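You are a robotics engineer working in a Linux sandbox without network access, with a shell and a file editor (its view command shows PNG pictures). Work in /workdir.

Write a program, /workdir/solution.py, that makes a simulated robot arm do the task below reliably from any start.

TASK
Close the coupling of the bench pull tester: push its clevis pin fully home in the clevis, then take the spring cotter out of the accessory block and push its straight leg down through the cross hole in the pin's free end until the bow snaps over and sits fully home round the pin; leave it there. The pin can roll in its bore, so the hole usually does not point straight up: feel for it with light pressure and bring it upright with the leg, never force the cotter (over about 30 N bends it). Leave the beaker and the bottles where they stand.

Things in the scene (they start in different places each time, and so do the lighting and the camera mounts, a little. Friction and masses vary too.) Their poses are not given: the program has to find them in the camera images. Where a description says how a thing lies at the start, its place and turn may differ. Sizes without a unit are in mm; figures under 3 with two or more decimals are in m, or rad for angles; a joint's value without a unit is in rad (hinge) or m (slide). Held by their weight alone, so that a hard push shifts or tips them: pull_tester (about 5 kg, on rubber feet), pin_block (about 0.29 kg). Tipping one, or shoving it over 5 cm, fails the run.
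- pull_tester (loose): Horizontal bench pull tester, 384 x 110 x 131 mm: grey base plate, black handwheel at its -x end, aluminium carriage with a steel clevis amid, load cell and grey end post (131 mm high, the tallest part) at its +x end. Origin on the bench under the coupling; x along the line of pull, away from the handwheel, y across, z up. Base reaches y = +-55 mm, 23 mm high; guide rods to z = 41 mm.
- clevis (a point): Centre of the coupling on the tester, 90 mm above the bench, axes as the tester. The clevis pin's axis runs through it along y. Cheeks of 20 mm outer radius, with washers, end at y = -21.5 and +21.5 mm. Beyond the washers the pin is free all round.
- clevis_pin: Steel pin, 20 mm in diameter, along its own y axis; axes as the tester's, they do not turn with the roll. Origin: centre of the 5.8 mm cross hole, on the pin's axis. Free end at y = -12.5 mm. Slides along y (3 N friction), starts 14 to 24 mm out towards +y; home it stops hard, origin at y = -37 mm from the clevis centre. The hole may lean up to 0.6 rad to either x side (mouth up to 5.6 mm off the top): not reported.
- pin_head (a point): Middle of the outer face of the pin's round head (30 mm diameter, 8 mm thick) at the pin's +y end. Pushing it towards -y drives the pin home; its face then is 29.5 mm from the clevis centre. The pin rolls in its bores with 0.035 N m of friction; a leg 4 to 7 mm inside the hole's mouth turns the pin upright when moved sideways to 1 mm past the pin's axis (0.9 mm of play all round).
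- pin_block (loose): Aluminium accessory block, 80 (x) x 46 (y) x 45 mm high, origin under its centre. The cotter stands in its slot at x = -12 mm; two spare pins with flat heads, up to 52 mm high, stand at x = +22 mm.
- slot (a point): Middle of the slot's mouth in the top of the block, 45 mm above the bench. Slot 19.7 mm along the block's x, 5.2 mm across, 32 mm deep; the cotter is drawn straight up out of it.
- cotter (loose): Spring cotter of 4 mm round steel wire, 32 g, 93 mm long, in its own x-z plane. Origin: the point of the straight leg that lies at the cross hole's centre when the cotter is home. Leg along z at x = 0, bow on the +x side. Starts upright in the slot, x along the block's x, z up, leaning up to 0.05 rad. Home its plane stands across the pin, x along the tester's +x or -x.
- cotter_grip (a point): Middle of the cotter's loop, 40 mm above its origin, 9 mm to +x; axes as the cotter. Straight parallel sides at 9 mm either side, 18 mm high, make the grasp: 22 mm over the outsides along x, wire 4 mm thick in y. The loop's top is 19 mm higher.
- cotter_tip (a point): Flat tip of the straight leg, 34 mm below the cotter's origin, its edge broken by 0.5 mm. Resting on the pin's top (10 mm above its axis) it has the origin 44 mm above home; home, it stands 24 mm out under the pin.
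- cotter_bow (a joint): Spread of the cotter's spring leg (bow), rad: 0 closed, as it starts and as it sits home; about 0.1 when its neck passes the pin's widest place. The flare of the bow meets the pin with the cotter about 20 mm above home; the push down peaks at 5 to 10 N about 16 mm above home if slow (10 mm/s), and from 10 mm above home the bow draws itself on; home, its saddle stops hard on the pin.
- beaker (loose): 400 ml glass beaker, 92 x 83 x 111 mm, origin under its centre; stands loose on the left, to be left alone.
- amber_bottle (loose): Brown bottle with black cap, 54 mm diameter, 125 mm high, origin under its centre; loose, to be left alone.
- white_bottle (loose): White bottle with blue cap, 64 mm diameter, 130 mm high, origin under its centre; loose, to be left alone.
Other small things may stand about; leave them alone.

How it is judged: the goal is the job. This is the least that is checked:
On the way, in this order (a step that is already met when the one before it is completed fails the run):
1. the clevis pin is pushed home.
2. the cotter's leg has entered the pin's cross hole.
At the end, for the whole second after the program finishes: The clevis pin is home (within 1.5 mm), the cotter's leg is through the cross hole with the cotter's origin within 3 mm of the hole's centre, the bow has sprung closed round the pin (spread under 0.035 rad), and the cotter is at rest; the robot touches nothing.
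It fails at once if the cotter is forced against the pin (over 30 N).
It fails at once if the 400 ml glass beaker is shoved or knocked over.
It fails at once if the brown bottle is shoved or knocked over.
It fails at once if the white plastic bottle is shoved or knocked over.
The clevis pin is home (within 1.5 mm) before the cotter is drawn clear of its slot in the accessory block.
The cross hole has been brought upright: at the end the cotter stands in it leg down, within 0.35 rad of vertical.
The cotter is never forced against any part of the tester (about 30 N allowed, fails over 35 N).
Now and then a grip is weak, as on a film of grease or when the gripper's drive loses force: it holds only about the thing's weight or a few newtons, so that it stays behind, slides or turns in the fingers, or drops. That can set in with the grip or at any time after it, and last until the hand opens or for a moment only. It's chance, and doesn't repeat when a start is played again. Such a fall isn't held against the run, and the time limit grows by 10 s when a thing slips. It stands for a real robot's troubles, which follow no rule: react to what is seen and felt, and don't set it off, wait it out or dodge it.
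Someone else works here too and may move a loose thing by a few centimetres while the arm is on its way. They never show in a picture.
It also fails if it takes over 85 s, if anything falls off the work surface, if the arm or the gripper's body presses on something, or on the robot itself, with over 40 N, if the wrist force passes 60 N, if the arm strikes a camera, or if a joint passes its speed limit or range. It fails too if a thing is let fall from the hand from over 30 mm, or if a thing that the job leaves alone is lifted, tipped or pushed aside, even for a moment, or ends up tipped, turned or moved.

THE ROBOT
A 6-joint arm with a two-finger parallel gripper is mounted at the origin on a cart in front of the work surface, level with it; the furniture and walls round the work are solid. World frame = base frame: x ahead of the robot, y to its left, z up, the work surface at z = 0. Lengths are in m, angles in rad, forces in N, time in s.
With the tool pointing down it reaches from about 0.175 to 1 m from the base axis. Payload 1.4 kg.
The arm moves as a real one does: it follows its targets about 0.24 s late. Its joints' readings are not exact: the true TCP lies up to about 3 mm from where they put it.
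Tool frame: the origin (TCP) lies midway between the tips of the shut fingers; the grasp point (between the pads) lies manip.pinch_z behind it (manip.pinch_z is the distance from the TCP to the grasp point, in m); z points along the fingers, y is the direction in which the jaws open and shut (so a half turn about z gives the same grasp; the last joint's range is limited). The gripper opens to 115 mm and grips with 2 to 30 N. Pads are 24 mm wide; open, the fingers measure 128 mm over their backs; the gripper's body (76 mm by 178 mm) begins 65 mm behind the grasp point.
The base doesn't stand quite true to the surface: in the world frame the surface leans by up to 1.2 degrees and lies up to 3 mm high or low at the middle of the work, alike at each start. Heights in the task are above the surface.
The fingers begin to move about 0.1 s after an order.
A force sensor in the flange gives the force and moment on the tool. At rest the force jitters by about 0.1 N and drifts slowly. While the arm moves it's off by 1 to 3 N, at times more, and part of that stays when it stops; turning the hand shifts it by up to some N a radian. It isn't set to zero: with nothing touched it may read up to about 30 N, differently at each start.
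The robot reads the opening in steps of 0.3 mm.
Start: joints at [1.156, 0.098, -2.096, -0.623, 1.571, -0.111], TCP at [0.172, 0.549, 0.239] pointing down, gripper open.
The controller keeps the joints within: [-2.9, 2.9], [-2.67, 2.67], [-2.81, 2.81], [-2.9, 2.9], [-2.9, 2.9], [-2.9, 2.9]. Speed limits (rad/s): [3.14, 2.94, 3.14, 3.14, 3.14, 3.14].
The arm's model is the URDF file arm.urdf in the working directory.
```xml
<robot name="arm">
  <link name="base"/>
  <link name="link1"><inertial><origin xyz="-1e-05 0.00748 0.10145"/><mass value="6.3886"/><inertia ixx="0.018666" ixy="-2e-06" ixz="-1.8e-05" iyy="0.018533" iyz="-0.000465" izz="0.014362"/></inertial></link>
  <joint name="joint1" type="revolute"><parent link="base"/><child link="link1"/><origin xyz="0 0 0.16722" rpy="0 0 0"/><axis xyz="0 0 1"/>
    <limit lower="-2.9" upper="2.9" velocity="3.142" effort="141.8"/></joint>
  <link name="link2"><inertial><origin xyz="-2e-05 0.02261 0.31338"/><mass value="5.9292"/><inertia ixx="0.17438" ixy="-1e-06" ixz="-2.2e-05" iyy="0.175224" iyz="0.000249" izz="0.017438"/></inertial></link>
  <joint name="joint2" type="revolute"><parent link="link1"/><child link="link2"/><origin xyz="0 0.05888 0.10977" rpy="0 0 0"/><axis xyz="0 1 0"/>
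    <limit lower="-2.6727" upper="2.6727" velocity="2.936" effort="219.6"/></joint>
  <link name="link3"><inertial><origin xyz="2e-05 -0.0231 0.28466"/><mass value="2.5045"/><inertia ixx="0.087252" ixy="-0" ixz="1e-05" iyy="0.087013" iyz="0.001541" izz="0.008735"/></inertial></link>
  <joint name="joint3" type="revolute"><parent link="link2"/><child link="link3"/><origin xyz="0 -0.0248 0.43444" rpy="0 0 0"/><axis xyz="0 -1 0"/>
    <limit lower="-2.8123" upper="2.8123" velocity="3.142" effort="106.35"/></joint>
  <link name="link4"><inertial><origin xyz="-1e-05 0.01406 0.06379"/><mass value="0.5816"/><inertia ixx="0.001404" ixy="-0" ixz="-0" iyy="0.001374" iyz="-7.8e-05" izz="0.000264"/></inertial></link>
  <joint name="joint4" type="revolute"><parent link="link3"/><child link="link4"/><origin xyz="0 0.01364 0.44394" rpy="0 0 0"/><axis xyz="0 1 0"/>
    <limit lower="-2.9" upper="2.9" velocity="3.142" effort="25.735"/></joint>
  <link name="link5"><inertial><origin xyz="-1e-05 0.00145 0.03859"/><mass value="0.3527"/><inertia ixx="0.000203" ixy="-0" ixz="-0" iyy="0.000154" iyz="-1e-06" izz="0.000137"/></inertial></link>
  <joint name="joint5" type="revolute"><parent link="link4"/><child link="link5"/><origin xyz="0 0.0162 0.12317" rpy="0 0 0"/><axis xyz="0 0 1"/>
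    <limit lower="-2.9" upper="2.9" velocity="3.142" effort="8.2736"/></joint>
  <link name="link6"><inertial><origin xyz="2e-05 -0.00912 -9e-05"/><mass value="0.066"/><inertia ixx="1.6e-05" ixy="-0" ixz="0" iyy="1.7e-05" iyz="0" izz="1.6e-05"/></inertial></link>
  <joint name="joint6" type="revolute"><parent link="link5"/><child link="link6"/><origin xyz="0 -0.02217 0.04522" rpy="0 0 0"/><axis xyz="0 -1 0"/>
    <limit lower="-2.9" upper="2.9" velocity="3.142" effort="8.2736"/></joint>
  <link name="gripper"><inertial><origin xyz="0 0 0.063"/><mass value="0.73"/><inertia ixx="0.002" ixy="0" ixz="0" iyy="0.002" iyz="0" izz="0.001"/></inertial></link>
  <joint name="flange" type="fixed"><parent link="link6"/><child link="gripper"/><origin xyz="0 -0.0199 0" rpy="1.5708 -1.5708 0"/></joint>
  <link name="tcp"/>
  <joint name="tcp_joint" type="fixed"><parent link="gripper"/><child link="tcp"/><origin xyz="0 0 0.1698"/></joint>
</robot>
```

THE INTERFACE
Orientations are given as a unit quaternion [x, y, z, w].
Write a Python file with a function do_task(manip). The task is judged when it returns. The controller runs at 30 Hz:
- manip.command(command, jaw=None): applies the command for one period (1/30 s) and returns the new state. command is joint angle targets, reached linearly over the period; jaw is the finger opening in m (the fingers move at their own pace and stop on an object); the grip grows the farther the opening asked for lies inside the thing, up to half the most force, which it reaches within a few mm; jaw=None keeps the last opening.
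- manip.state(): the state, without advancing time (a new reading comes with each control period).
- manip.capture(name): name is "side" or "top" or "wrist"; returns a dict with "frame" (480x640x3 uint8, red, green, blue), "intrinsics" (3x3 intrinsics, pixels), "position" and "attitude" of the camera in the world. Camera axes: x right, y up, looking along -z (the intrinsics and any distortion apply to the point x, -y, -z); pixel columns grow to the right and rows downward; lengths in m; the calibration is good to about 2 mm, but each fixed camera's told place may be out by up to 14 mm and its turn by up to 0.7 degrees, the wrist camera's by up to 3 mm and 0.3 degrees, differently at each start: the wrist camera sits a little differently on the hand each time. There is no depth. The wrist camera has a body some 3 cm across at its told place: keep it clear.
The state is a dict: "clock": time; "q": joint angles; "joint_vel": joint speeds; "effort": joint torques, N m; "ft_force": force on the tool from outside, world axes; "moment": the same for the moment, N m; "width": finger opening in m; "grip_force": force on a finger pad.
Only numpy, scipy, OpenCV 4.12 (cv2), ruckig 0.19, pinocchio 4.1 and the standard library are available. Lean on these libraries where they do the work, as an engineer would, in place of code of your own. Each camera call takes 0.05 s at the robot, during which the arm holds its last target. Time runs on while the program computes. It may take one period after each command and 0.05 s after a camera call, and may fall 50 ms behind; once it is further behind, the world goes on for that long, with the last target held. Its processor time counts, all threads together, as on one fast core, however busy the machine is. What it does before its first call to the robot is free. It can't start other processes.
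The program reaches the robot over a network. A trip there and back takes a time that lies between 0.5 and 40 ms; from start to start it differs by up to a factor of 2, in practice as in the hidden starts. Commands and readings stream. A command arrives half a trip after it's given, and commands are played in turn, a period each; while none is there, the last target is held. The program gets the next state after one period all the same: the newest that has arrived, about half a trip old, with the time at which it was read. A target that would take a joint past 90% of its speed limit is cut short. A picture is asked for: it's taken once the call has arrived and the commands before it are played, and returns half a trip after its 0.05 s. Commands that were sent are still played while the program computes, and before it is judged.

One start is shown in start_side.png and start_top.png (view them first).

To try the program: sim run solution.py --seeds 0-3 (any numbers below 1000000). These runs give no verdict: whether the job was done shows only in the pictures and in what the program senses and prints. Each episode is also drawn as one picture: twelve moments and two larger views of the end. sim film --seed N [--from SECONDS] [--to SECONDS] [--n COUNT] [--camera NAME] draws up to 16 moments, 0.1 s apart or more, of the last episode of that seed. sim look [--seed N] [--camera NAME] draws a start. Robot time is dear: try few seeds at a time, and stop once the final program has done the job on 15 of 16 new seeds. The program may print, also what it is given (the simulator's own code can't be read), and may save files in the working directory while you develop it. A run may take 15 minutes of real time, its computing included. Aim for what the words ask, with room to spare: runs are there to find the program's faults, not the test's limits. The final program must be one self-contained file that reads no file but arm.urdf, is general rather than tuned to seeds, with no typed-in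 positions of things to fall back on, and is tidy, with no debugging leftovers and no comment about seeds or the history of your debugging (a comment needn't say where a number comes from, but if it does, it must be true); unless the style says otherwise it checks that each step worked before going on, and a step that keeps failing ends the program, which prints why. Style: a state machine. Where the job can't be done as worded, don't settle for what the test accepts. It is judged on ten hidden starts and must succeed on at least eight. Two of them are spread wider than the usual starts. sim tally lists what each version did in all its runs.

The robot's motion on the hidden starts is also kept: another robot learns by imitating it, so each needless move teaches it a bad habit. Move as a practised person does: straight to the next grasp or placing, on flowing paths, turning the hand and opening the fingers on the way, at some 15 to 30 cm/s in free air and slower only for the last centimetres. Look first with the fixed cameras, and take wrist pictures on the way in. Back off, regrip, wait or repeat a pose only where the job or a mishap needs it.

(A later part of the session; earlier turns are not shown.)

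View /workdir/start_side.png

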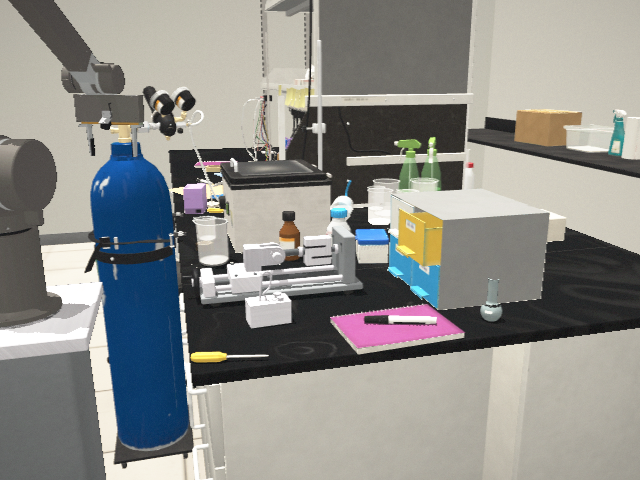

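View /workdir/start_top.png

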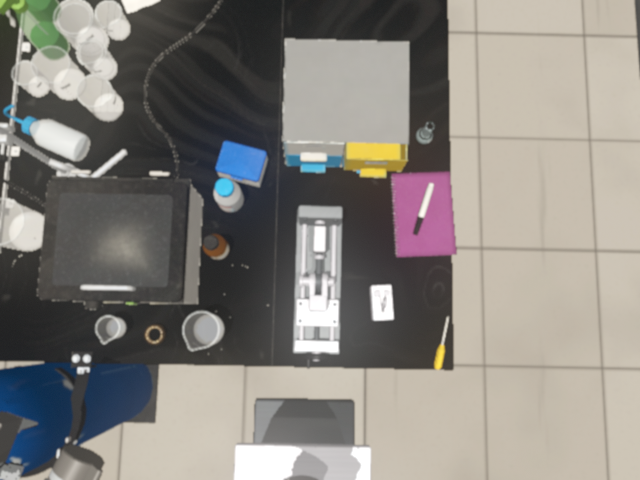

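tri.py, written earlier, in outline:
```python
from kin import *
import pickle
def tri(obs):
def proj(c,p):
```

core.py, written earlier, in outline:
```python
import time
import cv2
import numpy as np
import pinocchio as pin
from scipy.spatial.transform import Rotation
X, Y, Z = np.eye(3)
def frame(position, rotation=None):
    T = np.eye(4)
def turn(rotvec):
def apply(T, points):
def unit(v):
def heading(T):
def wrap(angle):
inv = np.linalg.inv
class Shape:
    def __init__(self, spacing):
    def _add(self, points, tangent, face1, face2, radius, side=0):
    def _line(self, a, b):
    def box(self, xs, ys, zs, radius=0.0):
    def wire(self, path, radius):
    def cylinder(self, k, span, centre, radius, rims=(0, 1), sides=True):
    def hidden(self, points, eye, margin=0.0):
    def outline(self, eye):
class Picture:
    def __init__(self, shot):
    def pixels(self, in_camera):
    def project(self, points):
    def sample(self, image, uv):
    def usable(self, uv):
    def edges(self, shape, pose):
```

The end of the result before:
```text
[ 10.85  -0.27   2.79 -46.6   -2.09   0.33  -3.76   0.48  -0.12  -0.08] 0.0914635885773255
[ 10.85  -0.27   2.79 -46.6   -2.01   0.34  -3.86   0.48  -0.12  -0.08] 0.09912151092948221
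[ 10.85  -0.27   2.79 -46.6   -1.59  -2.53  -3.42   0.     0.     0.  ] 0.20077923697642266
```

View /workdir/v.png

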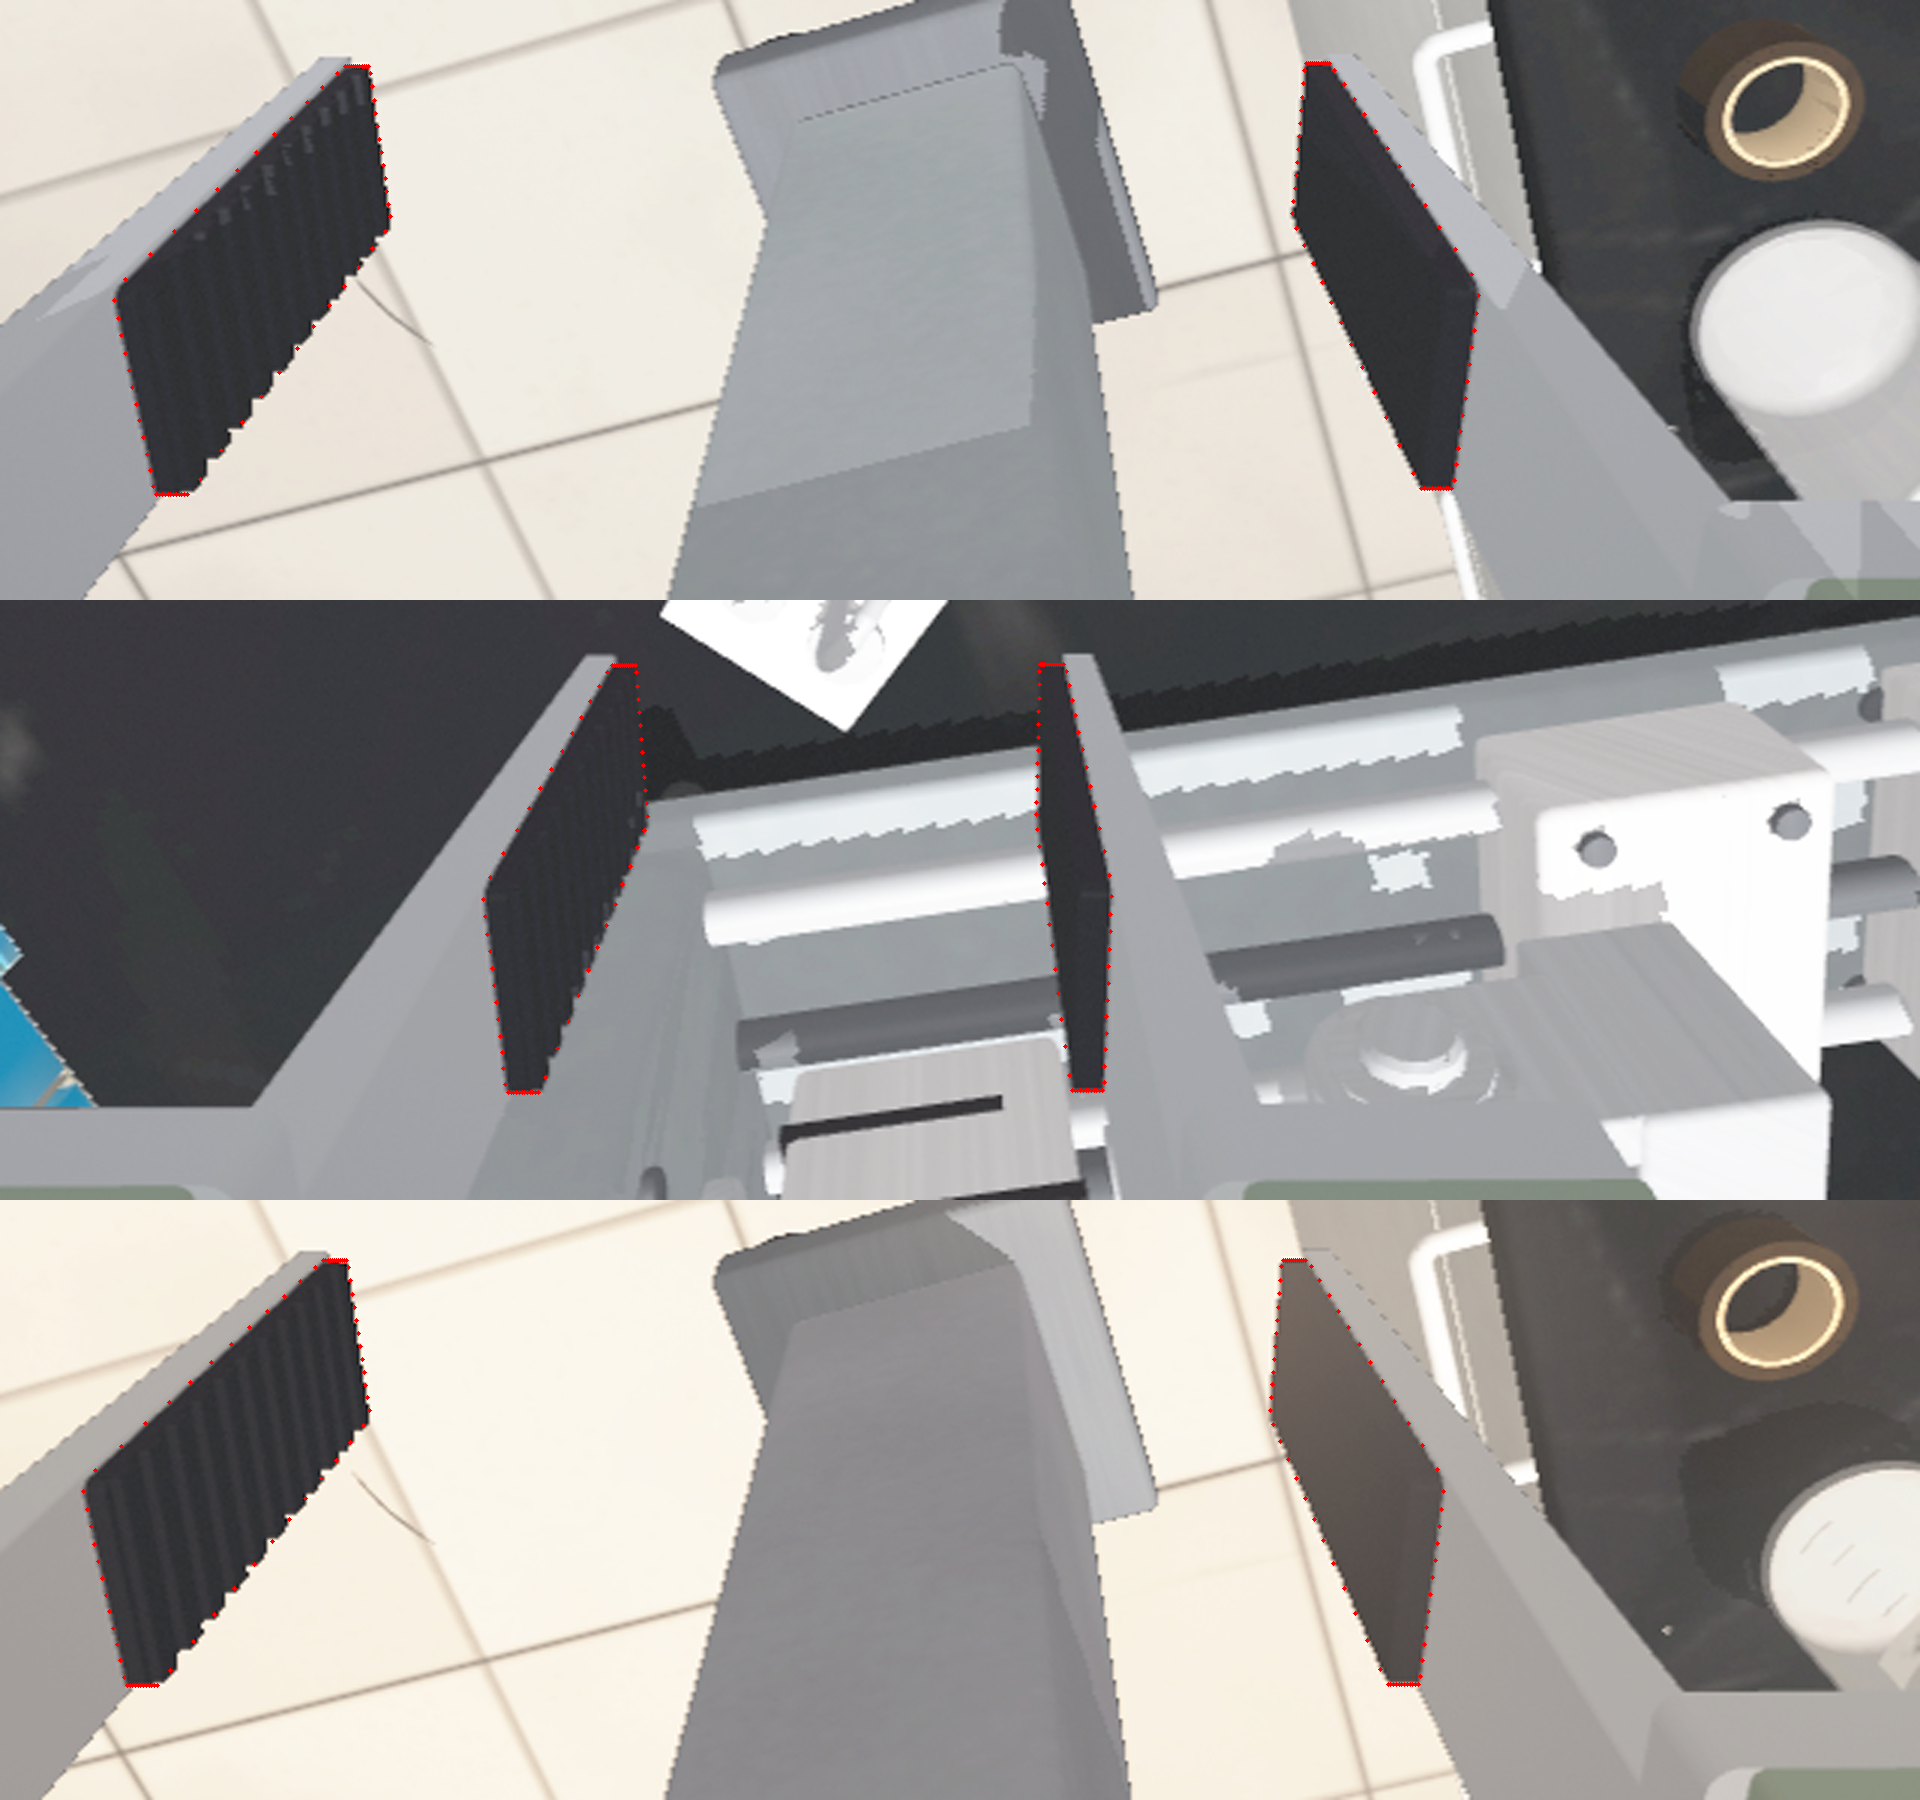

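```bash
cd /workdir; for s in $(seq 9 40); do sim look --seed $s --camera top >/dev/null; done; ls pics | wc -l
cat > t.py <<'E'
from tri import *
def t2(a):
    print(tri(a)[0]*1000)
# box corner seen in wrist pictures 3 and 4
t2([(3,330,228),(4,165,203)])
from core import *
def top_search(pic, template, yaws, z, avoid=None, cell=5.0):
    n=220; centre=np.array([550.,0,z])
    white=pic.rgb.min(2).astype(np.float32)
    white=cv2.GaussianBlur(white,(0,0),0.8)
    g=(np.arange(n)-(n-1)/2)*cell
    best=[]
    for yaw in yaws:
        T=frame(centre,turn(yaw*Z)); C=inv(pic.pose)@T
        H=pic.K@C[:3,[0,1,3]]@np.array([[cell,0,g[0]],[0,cell,g[0]],[0,0,1]])
        plan=cv2.warpPerspective(white,H,(n,n),flags=cv2.INTER_LINEAR|cv2.WARP_INVERSE_MAP,borderMode=cv2.BORDER_REPLICATE)
        s=cv2.matchTemplate(plan,template,cv2.TM_CCOEFF_NORMED)
        c=cv2.matchTemplate(plan,template-template.mean(),cv2.TM_CCORR)/((template-template.mean())**2).sum()
        s*=np.clip(c/120,0,1)
        _,v,_,(u,w)=cv2.minMaxLoc(s)
        p=apply(T,[g[0]+(u+(template.shape[1]-1)/2)*cell,g[0]+(w+(template.shape[0]-1)/2)*cell,0]); best.append((v,p,yaw))
    return max(best,key=lambda b:b[0])
def paint(half,rects,cell=5.):
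    x,y=np.meshgrid(np.arange(-half[0],half[0])+.5,np.arange(-half[1],half[1])+.5); im=np.zeros(x.shape,np.float32)
    for x0,x1,hy,v in rects: im[(x>x0)&(x<x1)&(abs(y)<hy)]=v
    return cv2.resize(im,None,fx=1/cell,fy=1/cell,interpolation=cv2.INTER_AREA)
TT=paint((200,80),[(-165,185,55,.75),(-159,-135,50,1),(-101,-39,49,1),(-20,66,8,.3),(70,130,13,1)])
TB=paint((55,40),[(-42,42,25,1)])
ims=[]
for i in range(2,43):
    import os
    if not os.path.exists('pics/look_%d.png'%i): continue
    c=dict(o[0]); c['frame']=cv2.imread('pics/look_%d.png'%i)[...,::-1].copy(); pic=Picture(c)
    t=time.time(); a=top_search(pic,TT,np.radians(np.arange(-60,61,3)),45); t1=time.time(); b=top_search(pic,TB,np.radians(np.arange(-90,90,6)),40)
    print(i,round(a[0],2),a[1],round(a[2],2),round(b[0],2),b[1],round(b[2],2),round(t1-t,2),round(time.time()-t1,2))
    im=c['frame'][...,::-1].copy()
    for (v,p,y),(x0,x1,hy) in((a,(-165,185,55)),(b,(-40,40,23))):
        cv2.polylines(im,[pic.project(apply(frame(p,turn(y*Z)),[(x0,-hy,0),(x1,-hy,0),(x1,hy,0),(x0,hy,0)])).round().astype(np.int32)],True,(0,0,255))
    ims.append(im[160:400,220:460])
cv2.imwrite('v.png',np.vstack([np.hstack(ims[8*r:8*r+8]) for r in range(5)]))
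E
python t.py
```

View /workdir/v.png

```text
42
[466.5  256.53 178.92]
2 0.89 [517.14  -6.72  45.  ] -0.26 0.93 [ 572.72 -150.36   40.  ] 0.63 0.06 0.04
3 0.91 [575.07 -45.79  45.  ] 0.21 0.93 [ 552.99 -184.98   40.  ] -0.31 0.06 0.04
4 0.85 [521.89 -58.61  45.  ] -0.05 0.96 [ 451.38 -196.91   40.  ] -0.42 0.05 0.04
5 0.94 [542.72 -34.24  45.  ] -0.21 0.96 [ 495. -195.   40.] 0.0 0.05 0.04
6 0.82 [513.62 -11.26  45.  ] -0.1 0.91 [ 477.08 -278.76   40.  ] 0.42 0.05 0.04
7 0.92 [604.43  39.53  45.  ] -0.1 0.97 [ 430.59 -225.09   40.  ] -0.21 0.05 0.04
8 0.93 [597.1   65.44  45.  ] -0.1 0.94 [ 463.12 -218.86   40.  ] -0.31 0.05 0.04
9 0.83 [511.81 -46.55  45.  ] 0.16 0.96 [ 503.98 -246.54   40.  ] -0.1 0.05 0.04
10 0.81 [522.25 -23.03  45.  ] 0.1 0.96 [ 502.79 -173.99   40.  ] -0.21 0.05 0.04
11 0.92 [589.75 -36.67  45.  ] -0.16 0.96 [ 477.86 -177.26   40.  ] 0.84 0.05 0.04
12 0.9 [564.4 -81.5  45. ] -0.26 0.9 [ 523.61 -298.88   40.  ] -0.1 0.05 0.04
13 0.83 [510.57 -17.18  45.  ] -0.21 0.97 [ 422.46 -189.1    40.  ] 0.52 0.05 0.04
14 0.92 [617.27 -77.46  45.  ] -0.1 0.91 [ 507.55 -298.03   40.  ] 0.42 0.05 0.04
15 0.95 [535.75  42.98  45.  ] 0.21 0.95 [ 546.88 -134.59   40.  ] 0.52 0.05 0.04
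16 0.9 [558.2  110.71  45.  ] -0.21 0.95 [ 490.22 -262.4    40.  ] 0.73 0.05 0.04
17 0.92 [587.31  43.11  45.  ] -0.05 0.94 [ 418.63 -184.37   40.  ] 0.42 0.05 0.04
18 0.92 [563.93 -20.76  45.  ] -0.05 0.94 [ 530.26 -254.19   40.  ] -0.52 0.05 0.04
19 0.92 [612.42  53.18  45.  ] -0.21 0.94 [ 468.15 -171.54   40.  ] -0.42 0.05 0.05
20 0.92 [571.22  51.72  45.  ] -0.21 0.96 [ 509.52 -204.11   40.  ] 0.42 0.05 0.04
21 0.91 [587.59  47.03  45.  ] 0.05 0.96 [ 488.26 -166.47   40.  ] 0.21 0.06 0.04
22 0.91 [539.6  -48.91  45.  ] -0.21 0.93 [ 384.37 -188.72   40.  ] -0.1 0.06 0.04
23 0.95 [542.91  39.68  45.  ] 0.05 0.95 [ 501.81 -211.19   40.  ] 0.1 0.06 0.04
24 0.88 [547.19  10.82  45.  ] -0.21 0.94 [ 528.4  -162.58   40.  ] 0.52 0.06 0.04
25 0.81 [ 530. -125.   45.] 0.0 0.96 [ 474.59 -239.19   40.  ] 0.1 0.05 0.04
26 0.89 [604.95  44.5   45.  ] -0.1 0.97 [ 447.17 -165.16   40.  ] -0.1 0.06 0.04
27 0.84 [518.58 -83.74  45.  ] 0.1 0.95 [ 515.3  -274.63   40.  ] -0.42 0.06 0.04
28 0.93 [584.17 -16.81  45.  ] -0.05 0.95 [ 559.28 -143.92   40.  ] -0.52 0.05 0.04
29 0.9 [615.54  67.86  45.  ] -0.21 0.97 [ 607.11 -100.32   40.  ] 0.21 0.05 0.04
30 0.93 [539.01  -8.9   45.  ] -0.1 0.95 [ 405.85 -199.68   40.  ] -0.52 0.05 0.04
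31 0.86 [555.25  -4.73  45.  ] 0.05 0.94 [ 423.7  -171.17   40.  ] 0.42 0.05 0.04
32 0.9 [570. -65.  45.] 0.0 0.95 [ 498.15 -176.39   40.  ] 0.1 0.05 0.04
33 0.84 [506.11  22.33  45.  ] -0.05 0.94 [ 455.68 -156.93   40.  ] 0.42 0.05 0.04
34 0.93 [543.71  35.85  45.  ] -0.1 0.94 [ 426.43 -259.34   40.  ] 0.1 0.05 0.04
35 0.82 [524.88  47.64  45.  ] 0.1 0.93 [ 552.7  -239.62   40.  ] 0.42 0.06 0.04
36 0.87 [525.24  20.3   45.  ] 0.21 0.94 [ 501.42 -235.08   40.  ] 0.42 0.05 0.04
37 0.8 [496.93 -57.3   45.  ] -0.05 0.97 [ 419.87 -219.24   40.  ] -0.73 0.05 0.04
38 0.94 [547.66  70.14  45.  ] 0.1 0.94 [ 457.55 -266.6    40.  ] -0.21 0.05 0.04
39 0.91 [562.1   55.71  45.  ] 0.05 0.95 [ 433.57 -198.92   40.  ] -0.1 0.05 0.04
40 0.93 [620.14  -2.34  45.  ] -0.1 0.95 [ 445. -260.   40.] 0.0 0.06 0.05
41 0.89 [534.47 -57.96  45.  ] -0.26 0.95 [ 443.44 -277.66   40.  ] 0.1 0.06 0.04
```

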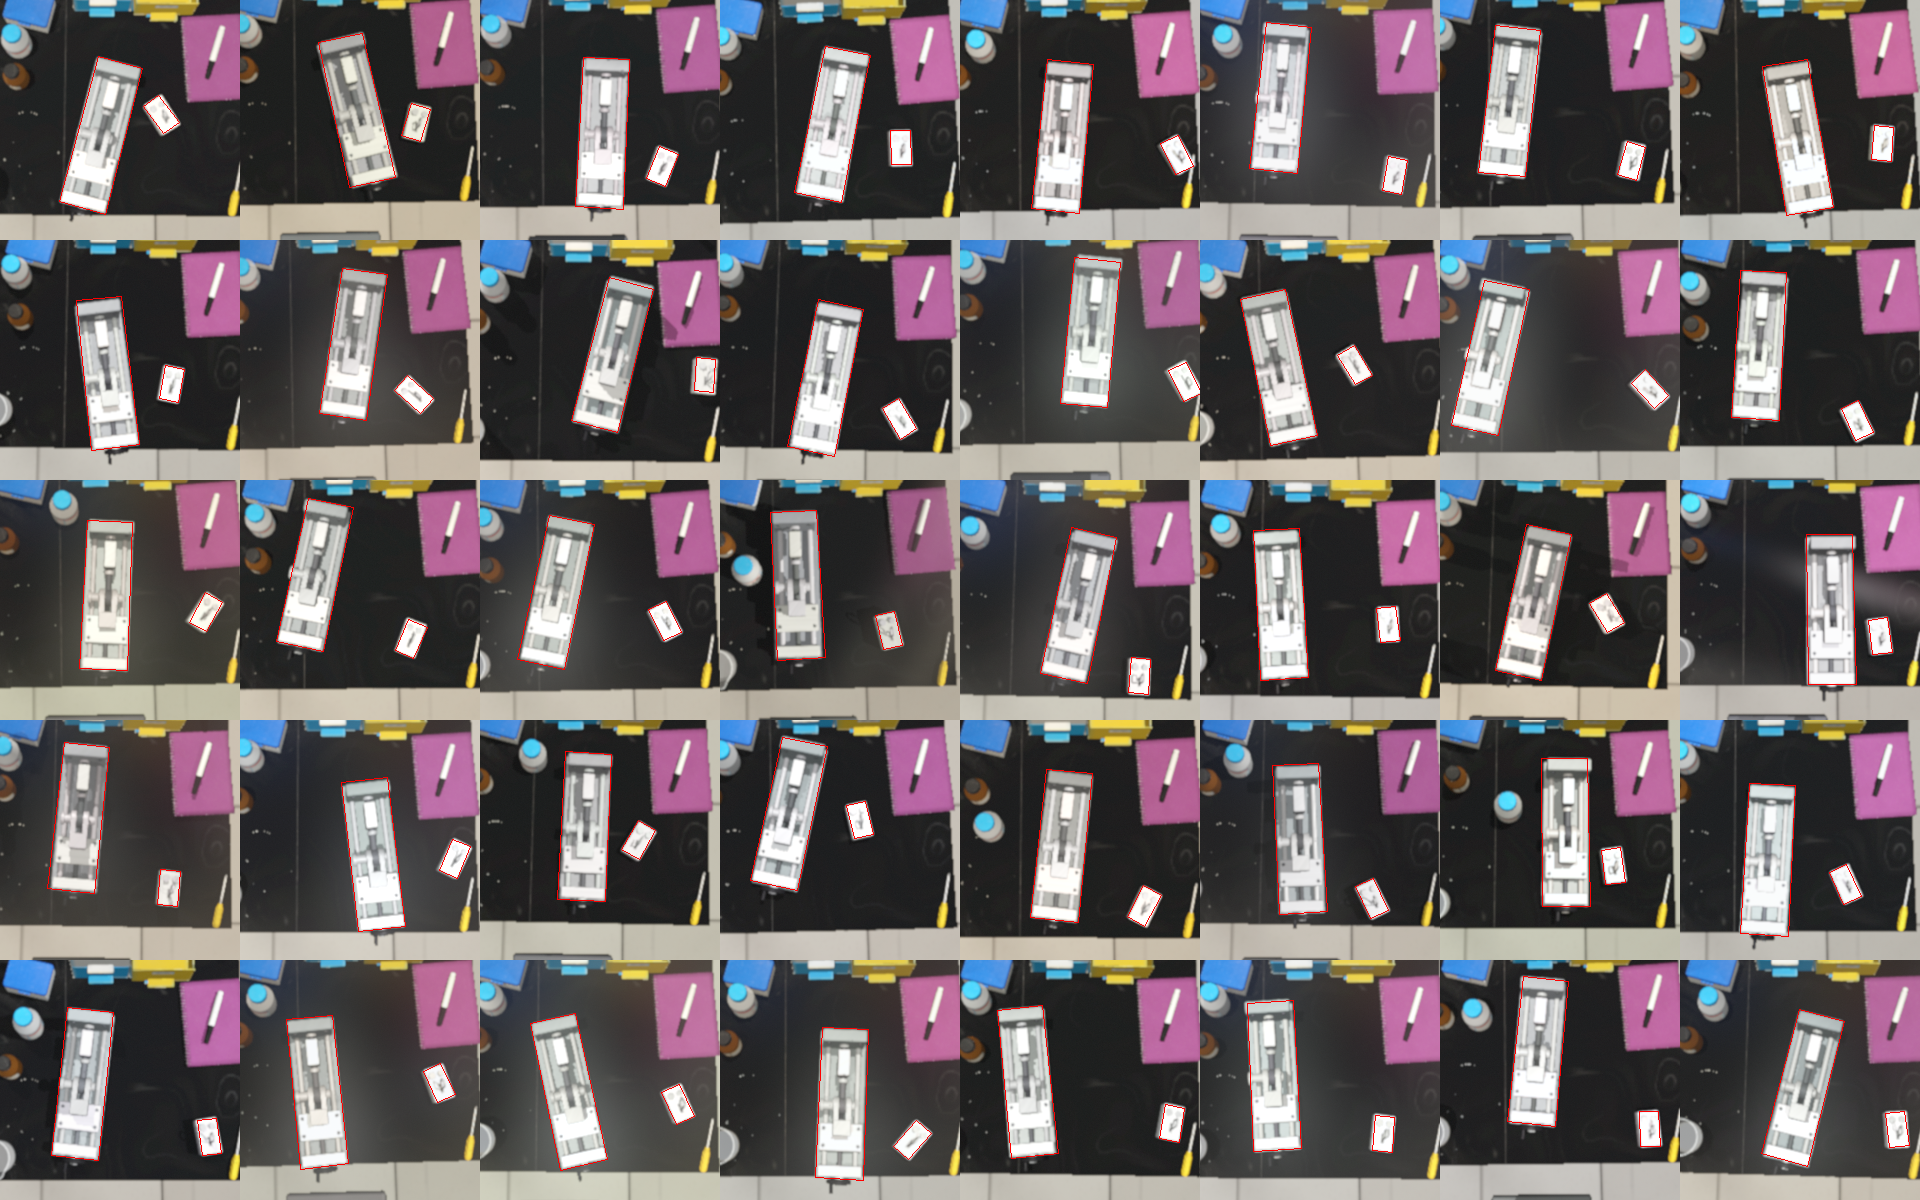

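```bash
cd /workdir; cat > mid.py <<'E'

import ruckig
PERIOD = 1 / 30
DOWN = np.diag([1.0, -1.0, -1.0])

def tester_shape():
    s = Shape(6)
    s.box((-165, 185), (-55, 55), (9, 22.8), 3)
    s.box((141.5, 169.5), (-50, 50), (20, 131), 4)
    s.box((-159, -135), (-50, 50), (20, 54.6), 2)
    s.box((-101, -39), (-49, 49), (26, 60), 2.5)
    s.box((-67, -33.2), (-19.25, 19.25), (55, 110), 1)
    s.box((66.4, 124.4), (-13, 13), (59, 121.3), 3)
    for side in (-1, 1):
        cheek = sorted((8.75 * side, 19.25 * side))
        s.box((-33.2, 0), cheek, (70, 110))
        s.cylinder(1, cheek, (0, 90), 20, sides=False)
        s.cylinder(0, (-135, 141.5), (36 * side, 36), 5.1, rims=())
        for x in (-90, -50):
            s.cylinder(2, (58, 61.7), (x, 40 * side), 4, rims=(1,), sides=False)
    s.cylinder(0, (-135, 141.5), (0, 35), 6, rims=())
    s.cylinder(0, (18, 66.4), (0, 90), 7.5, rims=())
    s.cylinder(0, (52.5, 60.2), (0, 90), 11)
    s.cylinder(1, (-8, 8), (0, 90), 19, rims=())
    return s

def block_shape():
    s = Shape(3)
    s.box((-40, 40), (-23, 23), (0, 45))
    return s

def pad_shape(width):
    s = Shape(1.5)
    for side in (-1, 1):
        s.box((-10.85, 10.85), sorted((side * (width / 2 - 0.27), side * (width / 2 + 2.8))), (-47.6, -1))
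    return s

def fit(picture, shape, guess, shift, swing, reaches=(6, 4, 3, 2, 2), polarity=0, pivot=(0, 0, 0)):
    """Refine a pose against the picture's edges. shift and swing are the guess's
    uncertainties along and about the shape's axes. Returns the pose and the share of edges that agree."""
    prior = 1 / np.concatenate([np.broadcast_to(shift, 3), np.broadcast_to(swing, 3)]) ** 2
    x, pose, share = np.zeros(6), guess, 0.0
    to_camera = inv(picture.pose)
    for i, reach in enumerate(reaches):
        if i in (0, 2):
            point, _, across, ok, rim = picture.edges(shape, pose)
            ok &= rim | (polarity == 0)
            point, across = point[ok], across[ok]
            if len(point) < 12:
                return guess, 0.0
        C = to_camera @ pose
        p = apply(C, point)
        offset, strength = picture.find_edges(picture.pixels(p), across, reach, polarity)
        gain = np.column_stack([across, -(across * p[:, :2]).sum(1) / p[:, 2]]) * picture.K[0, 0] / p[:, 2:]
        gain = gain @ C[:3, :3]
        J = np.hstack([gain, np.cross(point - pivot, gain)])
        step = np.zeros(6)
        for scale in (reach / 2, reach / 3, reach / 4):
            w = np.clip((strength - 2) / 10, 0, 1) / (1 + ((offset - J @ step) / scale) ** 2) ** 2
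            step = np.linalg.solve(J.T @ (w[:, None] * J) + np.diag(prior), J.T @ (w * offset) - prior * x)
        x += step
        R = turn(x[3:])
        pose = guess @ frame(x[:3] + pivot - R @ pivot, R)
        share = np.mean((np.abs(offset - J @ step) < 0.8) & (strength > 3))
    return pose, share

def search(picture, shape, guess, span, turns, breathe, polarity=0, cell=2.5, count=160):
    """Best match of the shape's edges over a grid of places and turns on the bench round the guess."""
    soft = cv2.GaussianBlur(np.sqrt(picture.grey + 10), (0, 0), 2.0)
    slope = np.dstack([cv2.Sobel(soft, -1, 1, 0), cv2.Sobel(soft, -1, 0, 1)])
    slope *= (picture.free / np.maximum(np.linalg.norm(slope, axis=2), 2.5))[..., None]
    slope[[0, -1]] = slope[:, [0, -1]] = 0
    grid = np.arange(-span, span + 0.1, cell)
    moves = np.stack(np.meshgrid(grid, grid, 0), -1).reshape(-1, 3)
    to_camera = inv(picture.pose)
    best = -np.inf, guess
    for angle in turns:
        breathe()
        pose = guess @ frame(0, turn(angle * Z))
        point, _, across, _, rim = picture.edges(shape, pose)
        seen = shape.outline(apply(inv(pose), picture.pose[:3, 3]))[2] & (rim | (polarity == 0))
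        pick = np.flatnonzero(seen)
        pick = pick[np.linspace(0, len(pick) - 1, min(count, len(pick))).astype(int)]
        C = to_camera @ pose
        p = apply(C, point[pick]).astype(np.float32)[None] + (moves @ C[:3, :3].T).astype(np.float32)[:, None]
        g = picture.sample(slope, picture.pixels(p))
        n = across[pick].astype(np.float32)
        normal = g[..., 0] * n[:, 0] + g[..., 1] * n[:, 1]
        tangent = g[..., 0] * n[:, 1] - g[..., 1] * n[:, 0]
        score = ((np.abs(normal) if polarity == 0 else -polarity * normal) - np.abs(tangent)).mean(1)
        if score.max() > best[0]:
            best = score.max(), pose @ frame(moves[score.argmax()])
    return best[1]

def paint(half, patches):
    x, y = np.meshgrid(np.arange(-half[0], half[0]) + 0.5, np.arange(-half[1], half[1]) + 0.5)
    image = np.zeros(x.shape, np.float32)
    for x0, x1, half_y, value in patches:
        image[(x > x0) & (x < x1) & (abs(y) < half_y)] = value
    return cv2.resize(image, None, fx=1 / PLAN_CELL, fy=1 / PLAN_CELL, interpolation=cv2.INTER_AREA)
PLAN_CELL=5.0
TESTER_PLAN = paint((200, 80), [(-165, 185, 55, 0.75), (-159, -135, 50, 1), (-101, -39, 49, 1), (-20, 66, 8, 0.3), (70, 130, 13, 1)])
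BLOCK_PLAN = paint((55, 40), [(-42, 42, 25, 1)])

def find_in_plan(picture, template, yaws, breathe):
    size, height = 220, 42.0
    white = cv2.GaussianBlur(picture.rgb.min(2).astype(np.float32), (0, 0), 0.8)
    corner = -(size - 1) / 2 * PLAN_CELL
    cells = np.array([[PLAN_CELL, 0, corner], [0, PLAN_CELL, corner], [0, 0, 1]])
    pattern = template - template.mean()
    best = -1.0, None
    for yaw in yaws:
        breathe()
        plane = frame((550, 0, height), turn(yaw * Z))
        H = picture.K @ (inv(picture.pose) @ plane)[:3, [0, 1, 3]] @ cells
        plan = cv2.warpPerspective(white, H, (size, size), flags=cv2.INTER_LINEAR | cv2.WARP_INVERSE_MAP, borderMode=cv2.BORDER_REPLICATE)
        contrast = cv2.matchTemplate(plan, pattern, cv2.TM_CCORR) / (pattern ** 2).sum()
        score = cv2.matchTemplate(plan, template, cv2.TM_CCOEFF_NORMED) * np.clip(contrast / 100, 0, 1)
        _, value, _, spot = cv2.minMaxLoc(score)
        if value > best[0]:
            middle = corner + (spot + (np.array(template.shape[::-1]) - 1) / 2) * PLAN_CELL
            best = value, plane @ frame((*middle, -height))
    return best[1], best[0]


class Arm:
    """Streams jerk-limited tool motion. The coordinates are x, y, z, yaw and two small tilts."""

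    def __init__(self, manip):
        self.manip = manip
        self.model = pin.buildModelFromUrdf("arm.urdf")
        self.data = self.model.createData()
        self.tcp_id = self.model.getFrameId("tcp")
        self.otg = ruckig.Ruckig(6, PERIOD)
        self.plan, self.out = ruckig.InputParameter(6), ruckig.OutputParameter(6)
        self.plan.synchronization = ruckig.Synchronization.Phase
        self.state = manip.state()
        self.q = np.array(self.state["q"], float)
        self.plan.current_position = self.coordinates(self.forward(self.q), 0.0)
        self.go(self.forward(self.q), 100)
        self.jaw = None
        self.forces = [np.array(self.state["ft_force"])]
        self.done = True
        self.stamp = time.process_time()

    def forward(self, q):
        pin.framesForwardKinematics(self.model, self.data, np.asarray(q, float))
        placement = self.data.oMf[self.tcp_id]
        return frame(1000 * placement.translation, placement.rotation)

    def inverse(self, pose, q):
        goal = pin.SE3(pose[:3, :3].copy(), pose[:3, 3] / 1000)
        for _ in range(20):
            pin.framesForwardKinematics(self.model, self.data, q)
            error = pin.log6(self.data.oMf[self.tcp_id].actInv(goal)).vector
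            if np.abs(error).max() < 1e-7:
                break
            J = pin.computeFrameJacobian(self.model, self.data, q, self.tcp_id)
            q = q + np.linalg.solve(J.T @ J + 1e-6 * np.eye(6), J.T @ error)
        return q

    @staticmethod
    def coordinates(pose, near):
        axis = np.cross(Z, -pose[:3, 2])
        tilt = unit(axis) * np.arctan2(np.linalg.norm(axis), -pose[2, 2])
        yaw = heading(turn(-tilt) @ pose[:3, :3])
        return np.array([*pose[:3, 3], near + wrap(yaw - near), *tilt[:2]])

    @staticmethod
    def pose_of(c):
        return frame(c[:3], turn((c[4], c[5], 0)) @ turn(c[3] * Z) @ DOWN)

    @property
    def pose(self):
        return self.forward(self.state["q"])

    @property
    def commanded(self):
        return self.pose_of(self.plan.current_position)

    @property
    def force(self):
        return np.mean(self.forces[-2:], axis=0)

    def go(self, pose, speed):
        now = np.array(self.plan.current_position)
        goal = self.coordinates(pose, now[3])
        share = np.maximum(np.abs(unit(goal[:3] - now[:3])), 0.3)
        self.plan.target_position = goal
        self.plan.max_velocity = [*(speed * share), 1.3, 0.8, 0.8]
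        self.plan.max_acceleration = [700, 700, 700, 3.5, 3, 3]
        self.plan.max_jerk = [5000, 5000, 5000, 25, 25, 25]
        self.done = False

    def halt(self, pose):
        self.plan.current_position = self.coordinates(pose, self.plan.current_position[3])
        self.plan.current_velocity = self.plan.current_acceleration = [0.0] * 6
        self.go(pose, 10)

    def step(self):
        self.done = self.otg.update(self.plan, self.out) == ruckig.Result.Finished
        self.out.pass_to_input(self.plan)
        self.q = self.inverse(self.commanded, self.q)
        self.state = self.manip.command(self.q, None if self.jaw is None else self.jaw / 1000)
        self.forces = self.forces[-29:] + [np.array(self.state["ft_force"])]
        self.stamp = time.process_time()

    def breathe(self):
        if time.process_time() - self.stamp > 0.015:
            self.step()

    def remaining(self):
        return np.linalg.norm(np.subtract(self.plan.target_position, self.plan.current_position)[:3])

    def move(self, pose, speed, within=0.0):
        self.go(pose, speed)
        self.run(within)

    def run(self, within=0.0):
        while not self.done and not self.remaining() < within:
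            self.step()

    def wait(self, seconds):
        for _ in range(round(seconds / PERIOD)):
            self.step()

def finger_mask(picture, tool, width):
    free = np.ones(picture.grey.shape, np.uint8)
    for side in (-1, 1):
        corners = [(x, side * (width / 2 + y), z) for x in (-13.5, 13.5) for y, z in ((-1, 1), (8, 1), (-1, -70), (24, -70))]
        cv2.fillConvexPoly(free, cv2.convexHull(picture.project(apply(tool, corners)).astype(np.int32)), 0)
    free[438:] = 0
    return free
E
cat > rec.py <<'E'

import pickle, os
class Rec:
    def __init__(s,m): s.m=m; s.log=[]; s.shots=[]; s.pinch_z=m.pinch_z; s.extra={}
    def state(s): return s.m.state()
    def command(s,q,jaw=None):
        st=s.m.command(q,jaw); s.log.append((np.array(q),jaw,st)); return st
    def capture(s,n):
        c=s.m.capture(n); s.shots.append(dict(c,name=n,state=s.m.state())); return c
_task=do_task
def do_task(m):
    r=Rec(m); globals()['REC']=r
    try: _task(r)
    finally:
        name='data/run_%d_%d.pkl'%(int(time.time())%1000000,int(abs(r.shots[0]['position'][0])*1e6)%1000)
        pickle.dump((r.shots,r.log,r.extra),open(name,'wb')); print(name)
E
cat > exp.py <<'E'

def do_task(m):
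    np.set_printoptions(precision=2,suppress=True,linewidth=150)
    TS,BS=tester_shape(),block_shape()
    arm=Arm(m)
    top=Picture(m.capture('top')); w=Picture(m.capture('wrist'))
    told=inv(arm.pose)@w.pose
    t,sh=fit(w,pad_shape(115),arm.pose,3,.004,(12,8,5,3,2),-1)
    mount=inv(t)@w.pose; print('pads',(inv(arm.pose)@t)[:3,3],sh)
    def look():
        p=Picture(m.capture('wrist')); p.tool=p.pose@inv(told); p.pose=p.tool@mount
        p.free=finger_mask(p,p.tool,m.state()['width']*1000); arm.stamp=time.process_time(); return p
    def hand(T,p): return T@frame(p,turn(np.pi/2*Z)@DOWN)
    def show(n,T,sh): print(n,round(arm.state['clock'],2),apply(T,[0,0,90]),Rotation.from_matrix(T[:3,:3]).as_euler('xyz',degrees=True),round(sh,2))
    T,sh=find_in_plan(top,TESTER_PLAN,np.radians(np.arange(-60,61,3)),lambda:0); show('top',T,sh)
    arm.go(hand(T,(0,60,215)),300); arm.jaw=0
    B,sh=find_in_plan(top,BLOCK_PLAN,np.radians(np.arange(-90,90,6)),arm.breathe); show('topB',B,sh)
    arm.run(40)
    arm.move(hand(T,(0,60,150)),200,50)
    p=look(); T=search(p,TS,T,45,(-.04,0,.04),arm.breathe); show('s',T,0)
    T,sh=fit(p,TS,T,5,.02,pivot=(0,0,90)); show('f',T,sh)
    arm.move(hand(T,(0,73,125)),150,5)
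    p=look(); T,sh=fit(p,TS,T,5,.02,pivot=(0,0,90)); show('f',T,sh)
    arm.move(hand(T,(0,73,82)),120,3)
    arm.move(hand(T,(0,48,82)),30,1)
    look()
    arm.go(hand(T,(0,36,82)),5); f0=None
    arm.wait(.1); f0=arm.force
    while not arm.done:
        arm.step(); f=T[:3,:3].T@(arm.force-f0)
        print(apply(inv(T),arm.commanded[:3,3]),apply(inv(T),arm.pose[:3,3]),f)
        if f[1]>6: break
    arm.halt(arm.commanded)
    for i in range(10):
        arm.step(); print('h',apply(inv(T),arm.pose[:3,3]),T[:3,:3].T@(arm.force-f0))
    arm.move(hand(T,(0,50,90)),100,4)
    arm.move(hand(T,(0,45,150)),200,20); arm.jaw=50
    arm.move(hand(T,(0,0,150)),200); p=look(); T,sh=fit(p,TS,T,5,.02,pivot=(0,0,90)); show('f',T,sh)
    arm.move(hand(T,(0,-40,150)),200); p=look(); T,sh=fit(p,TS,T,5,.02,pivot=(0,0,90)); show('f',T,sh)
    arm.move(hand(T,(0,-80,150)),200); p=look(); T,sh=fit(p,TS,T,5,.02,pivot=(0,0,90)); show('f',T,sh)
    arm.move(hand(B,(-10,0,160)),200)
    p=look(); B=search(p,BS,B,45,(-.06,0,.06),arm.breathe,1); B,sh=fit(p,BS,B,4,.015,polarity=1); show('B',B,sh)
    arm.move(hand(B,(-10,0,118)),150)
    p=look(); B,sh=fit(p,BS,B,4,.015,polarity=1); show('B',B,sh)
    arm.move(hand(B,(-10,0,75.5)),100); arm.wait(.3); look(); f0=arm.force; m.capture('side')
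    arm.jaw=10
    for i in range(25):
        arm.step(); print('g',round(arm.state['width']*1000,1),round(arm.state['grip_force'],1),B[:3,:3].T@(arm.force-f0))
    look()
    arm.move(hand(B,(-10,0,120)),60,5); look()
    arm.move(hand(B,(-10,0,190)),150); look()
    arm.move(hand(T,(9,-37,210)),200); arm.wait(.3); look(); m.capture('side')
    arm.move(hand(T,(9,-37,175)),100); arm.wait(.3); look()
    arm.move(T@frame((9,-37,175),turn(-np.pi/2*Z)@DOWN)@frame(0,turn(-.01*Z)),100); arm.wait(.3); look()
    REC.extra.update(T=T,B=B,mount=mount,told=told)
E
cat core.py mid.py exp.py rec.py > dev.py; sim run dev.py --seeds 1
```

```text
seed 1: ran (22.74 s, 0.07 s of it while the program computed)
  peaks (forces smoothed over 0.04 s; joint_speed as a share of its limit): {'wrist_N': 13.22, 'joint_speed': 0.41}
  printed:
    pads [-1.63 -2.57 -2.4 ] 0.9627659574468085
    top 0.0 [531.05 -55.14  90.  ] [ 0.  0. 12.] 0.92
    topB 0.3 [ 509.46 -190.74   90.  ] [  0.   0. -12.] 0.95
    s 2.91 [542.55 -73.15  90.  ] [ 0.  0. 12.] 0
    f 2.91 [541.36 -72.49  91.01] [-0.63 -0.92 12.47] 0.88
    f 3.38 [541.4  -72.38  91.07] [-0.5  -0.95 12.48] 0.87
    [-0.08 48.37 82.08] [ 0.13 50.78 82.4 ] [-0.1   0.01  0.02]
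    [-0.05 48.35 82.07] [ 0.13 50.18 82.37] [-0.1   0.16 -0.09]
    [-0.05 48.2  82.07] [ 0.12 49.71 82.34] [ 0.04  0.46 -0.29]
    [-0.05 48.03 82.07] [ 0.11 49.36 82.3 ] [ 0.22  0.49 -0.3 ]
    [-0.05 47.87 82.07] [ 0.1  49.11 82.27] [ 0.24  0.39 -0.14]
    [-0.05 47.7  82.07] [ 0.1  48.91 82.26] [ 0.05  0.42 -0.21]
    [-0.05 47.53 82.07] [ 0.1  48.76 82.24] [ 0.07  0.3  -0.41]
    [-0.05 47.37 82.07] [ 0.09 48.62 82.23] [ 0.04  0.18 -0.45]
    [-0.05 47.2  82.07] [ 0.08 48.47 82.22] [ 0.18  0.13 -0.12]
    [-0.05 47.03 82.07] [ 0.08 48.33 82.21] [ 0.15  0.23 -0.1 ]
    [-0.05 46.87 82.07] [ 0.07 48.17 82.2 ] [ 0.09  0.24 -0.24]
    [-0.04 46.7  82.06] [ 0.07 48.02 82.18] [ 0.44  0.24 -0.06]
    [-0.04 46.54 82.06] [ 0.06 47.84 82.18] [ 0.46  0.2  -0.09]
    [-0.04 46.37 82.06] [ 0.06 47.67 82.17] [ 0.15  0.24 -0.22]
    [-0.04 46.2  82.06] [ 0.05 47.5  82.16] [ 0.16  0.32 -0.35]
    [-0.04 46.04 82.06] [ 0.05 47.32 82.15] [ 0.27  0.36 -0.39]
    [-0.04 45.87 82.06] [ 0.05 47.15 82.14] [ 0.12  0.32 -0.41]
    [-0.04 45.71 82.06] [ 0.03 46.98 82.13] [-0.03  0.31 -0.43]
    [-0.04 45.54 82.06] [ 0.04 46.8  82.12] [-0.03  0.43 -0.23]
    [-0.04 45.37 82.06] [ 0.03 46.63 82.12] [-0.07  0.24 -0.27]
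    [-0.04 45.21 82.06] [ 0.03 46.45 82.11] [ 0.16 -0.07 -0.31]
    [-0.04 45.04 82.05] [ 0.01 46.28 82.1 ] [ 0.2  -0.13 -0.35]
    [-0.04 44.87 82.05] [ 0.01 46.11 82.1 ] [ 0.01  0.16 -0.51]
    [-0.04 44.71 82.05] [ 0.02 45.94 82.1 ] [ 0.02  0.38 -0.42]
    [-0.04 44.54 82.05] [ 0.01 45.77 82.09] [-0.18  0.34 -0.35]
    [-0.04 44.38 82.05] [ 0.   45.61 82.08] [-0.19  0.31 -0.44]
    [-0.04 44.21 82.05] [ 0.   45.44 82.09] [ 0.05  0.13 -0.4 ]
    [-0.04 44.04 82.05] [-0.01 45.27 82.08] [ 0.18 -0.02 -0.25]
    [-0.04 43.88 82.05] [-0.01 45.1  82.07] [ 0.18  0.21 -0.28]
    [-0.04 43.71 82.05] [-0.   44.93 82.08] [ 0.11  0.38 -0.46]
    [-0.04 43.55 82.05] [-0.   44.76 82.08] [-0.01  0.29 -0.52]
    [-0.04 43.38 82.04] [-0.01 44.6  82.07] [-0.01  0.3  -0.47]
    [-0.04 43.21 82.04] [-0.01 44.43 82.07] [ 0.07  0.32 -0.41]
    [-0.04 43.05 82.04] [-0.02 44.26 82.06] [ 0.03  0.31 -0.37]
    [-0.03 42.88 82.04] [-0.01 44.09 82.06] [ 0.04  0.28 -0.43]
    [-0.03 42.71 82.04] [-0.02 43.93 82.06] [-0.1   0.44 -0.65]
    [-0.03 42.55 82.04] [-0.03 43.77 82.05] [-0.3   0.64 -0.74]
    [-0.03 42.38 82.04] [-0.02 43.6  82.05] [-0.21  0.5  -0.59]
    [-0.03 42.22 82.04] [-0.03 43.43 82.05] [ 0.02  0.42 -0.65]
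    [-0.03 42.05 82.04] [-0.03 43.26 82.04] [ 0.34  0.39 -0.79]
    [-0.03 41.88 82.04] [-0.03 43.09 82.05] [ 0.51  0.17 -0.73]
    [-0.03 41.72 82.03] [-0.03 42.93 82.04] [ 0.35  0.25 -0.73]
    [-0.03 41.55 82.03] [-0.03 42.77 82.04] [ 0.16  0.51 -0.63]
    [-0.03 41.38 82.03] [-0.03 42.59 82.04] [ 0.32  0.48 -0.71]
    [-0.03 41.22 82.03] [-0.02 42.42 82.05] [ 0.46  0.3  -0.78]
    [-0.03 41.05 82.03] [-0.03 42.27 82.04] [ 0.46  0.2  -0.71]
    [-0.03 40.89 82.03] [-0.03 42.11 82.04] [ 0.36  0.67 -0.48]
    [-0.03 40.72 82.03] [-0.02 42.09 82.01] [ 0.32  1.59 -0.07]
    [-0.03 40.55 82.03] [-0.02 42.08 81.98] [0.41 2.38 0.17]
    [-0.03 40.39 82.03] [-0.01 42.07 81.96] [0.46 3.18 0.31]
    [-0.03 40.22 82.03] [-0.01 42.05 81.95] [0.28 3.8  0.43]
    [-0.03 40.06 82.02] [ 0.   42.04 81.93] [0.16 4.34 0.75]
    [-0.03 39.89 82.02] [ 0.01 42.03 81.91] [0.14 4.84 1.09]
    [-0.03 39.72 82.02] [ 0.02 42.01 81.9 ] [0.16 5.4  1.31]
    [-0.03 39.56 82.02] [ 0.02 42.01 81.87] [0.04 6.01 1.58]
    h [ 0.03 41.99 81.86] [-0.12  6.34  1.9 ]
    h [ 0.03 41.98 81.84] [-0.03  6.9   2.08]
    h [ 0.04 41.96 81.82] [-0.11  7.55  2.44]
    h [ 0.05 41.95 81.81] [-0.18  8.12  2.79]
    h [ 0.06 41.95 81.79] [-0.25  8.46  2.89]
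    h [ 0.06 41.94 81.78] [-0.36  8.66  2.93]
    h [ 0.06 41.94 81.77] [-0.48  8.8   3.03]
    h [ 0.07 41.93 81.77] [-0.52  8.9   3.04]
    h [ 0.07 41.94 81.76] [-0.5   9.01  3.02]
    h [ 0.07 41.93 81.76] [-0.54  9.18  3.34]
    f 8.71 [541.6  -72.24  90.7 ] [-0.67 -0.91 12.47] 0.78
    f 9.41 [541.7  -72.3   90.47] [-0.64 -0.9  12.51] 0.76
    f 10.12 [541.93 -72.23  90.3 ] [-0.61 -0.81 12.49] 0.73
    B 11.15 [ 518.21 -210.43   92.4 ] [ -0.31  -0.7  -15.06] 0.99
    B 11.82 [ 517.99 -210.39   91.96] [ -0.39  -0.92 -14.81] 0.97
    g 49.9 0.0 [-0.02  0.21 -0.1 ]
    g 49.9 0.0 [ 0.06  0.34 -0.13]
    g 49.9 0.0 [-0.12 -0.   -0.02]
    g 49.4 0.0 [-0.26 -0.22 -0.23]
    g 46.5 0.0 [-0.11 -0.16 -0.27]
    g 42.5 0.0 [-0.06 -0.02 -0.19]
    g 37.9 0.0 [-0.08  0.15 -0.07]
    g 32.7 0.0 [ 0.05  0.16 -0.09]
    g 27.6 0.0 [ 0.15  0.06 -0.07]
    g 22.4 0.0 [ 0.08  0.03 -0.02]
    g 21.2 15.0 [0.18 0.04 0.01]
    g 21.2 15.0 [0.33 0.07 0.28]
    g 21.2 15.0 [0.22 0.14 0.44]
    g 21.2 15.0 [0.16 0.12 0.41]
    g 21.2 15.0 [0.14 0.13 0.55]
    g 21.2 15.0 [0.27 0.06 0.83]
    g 21.2 15.0 [0.44 0.11 0.9 ]
    g 21.2 15.0 [0.28 0.19 0.86]
    g 21.2 15.0 [0.14 0.14 0.9 ]
    g 21.2 15.0 [0.15 0.16 0.91]
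    g 21.2 15.0 [0.06 0.11 1.04]
    g 21.2 15.0 [0.14 0.18 1.03]
    g 21.2 15.0 [0.18 0.25 0.88]
    g 21.2 15.0 [0.14 0.25 0.92]
    g 21.2 15.0 [0.26 0.22 0.95]
    data/run_214101_148.pkl
seed 1 drawn, picture: /workdir/pics/film_4_1.png
1 run
```

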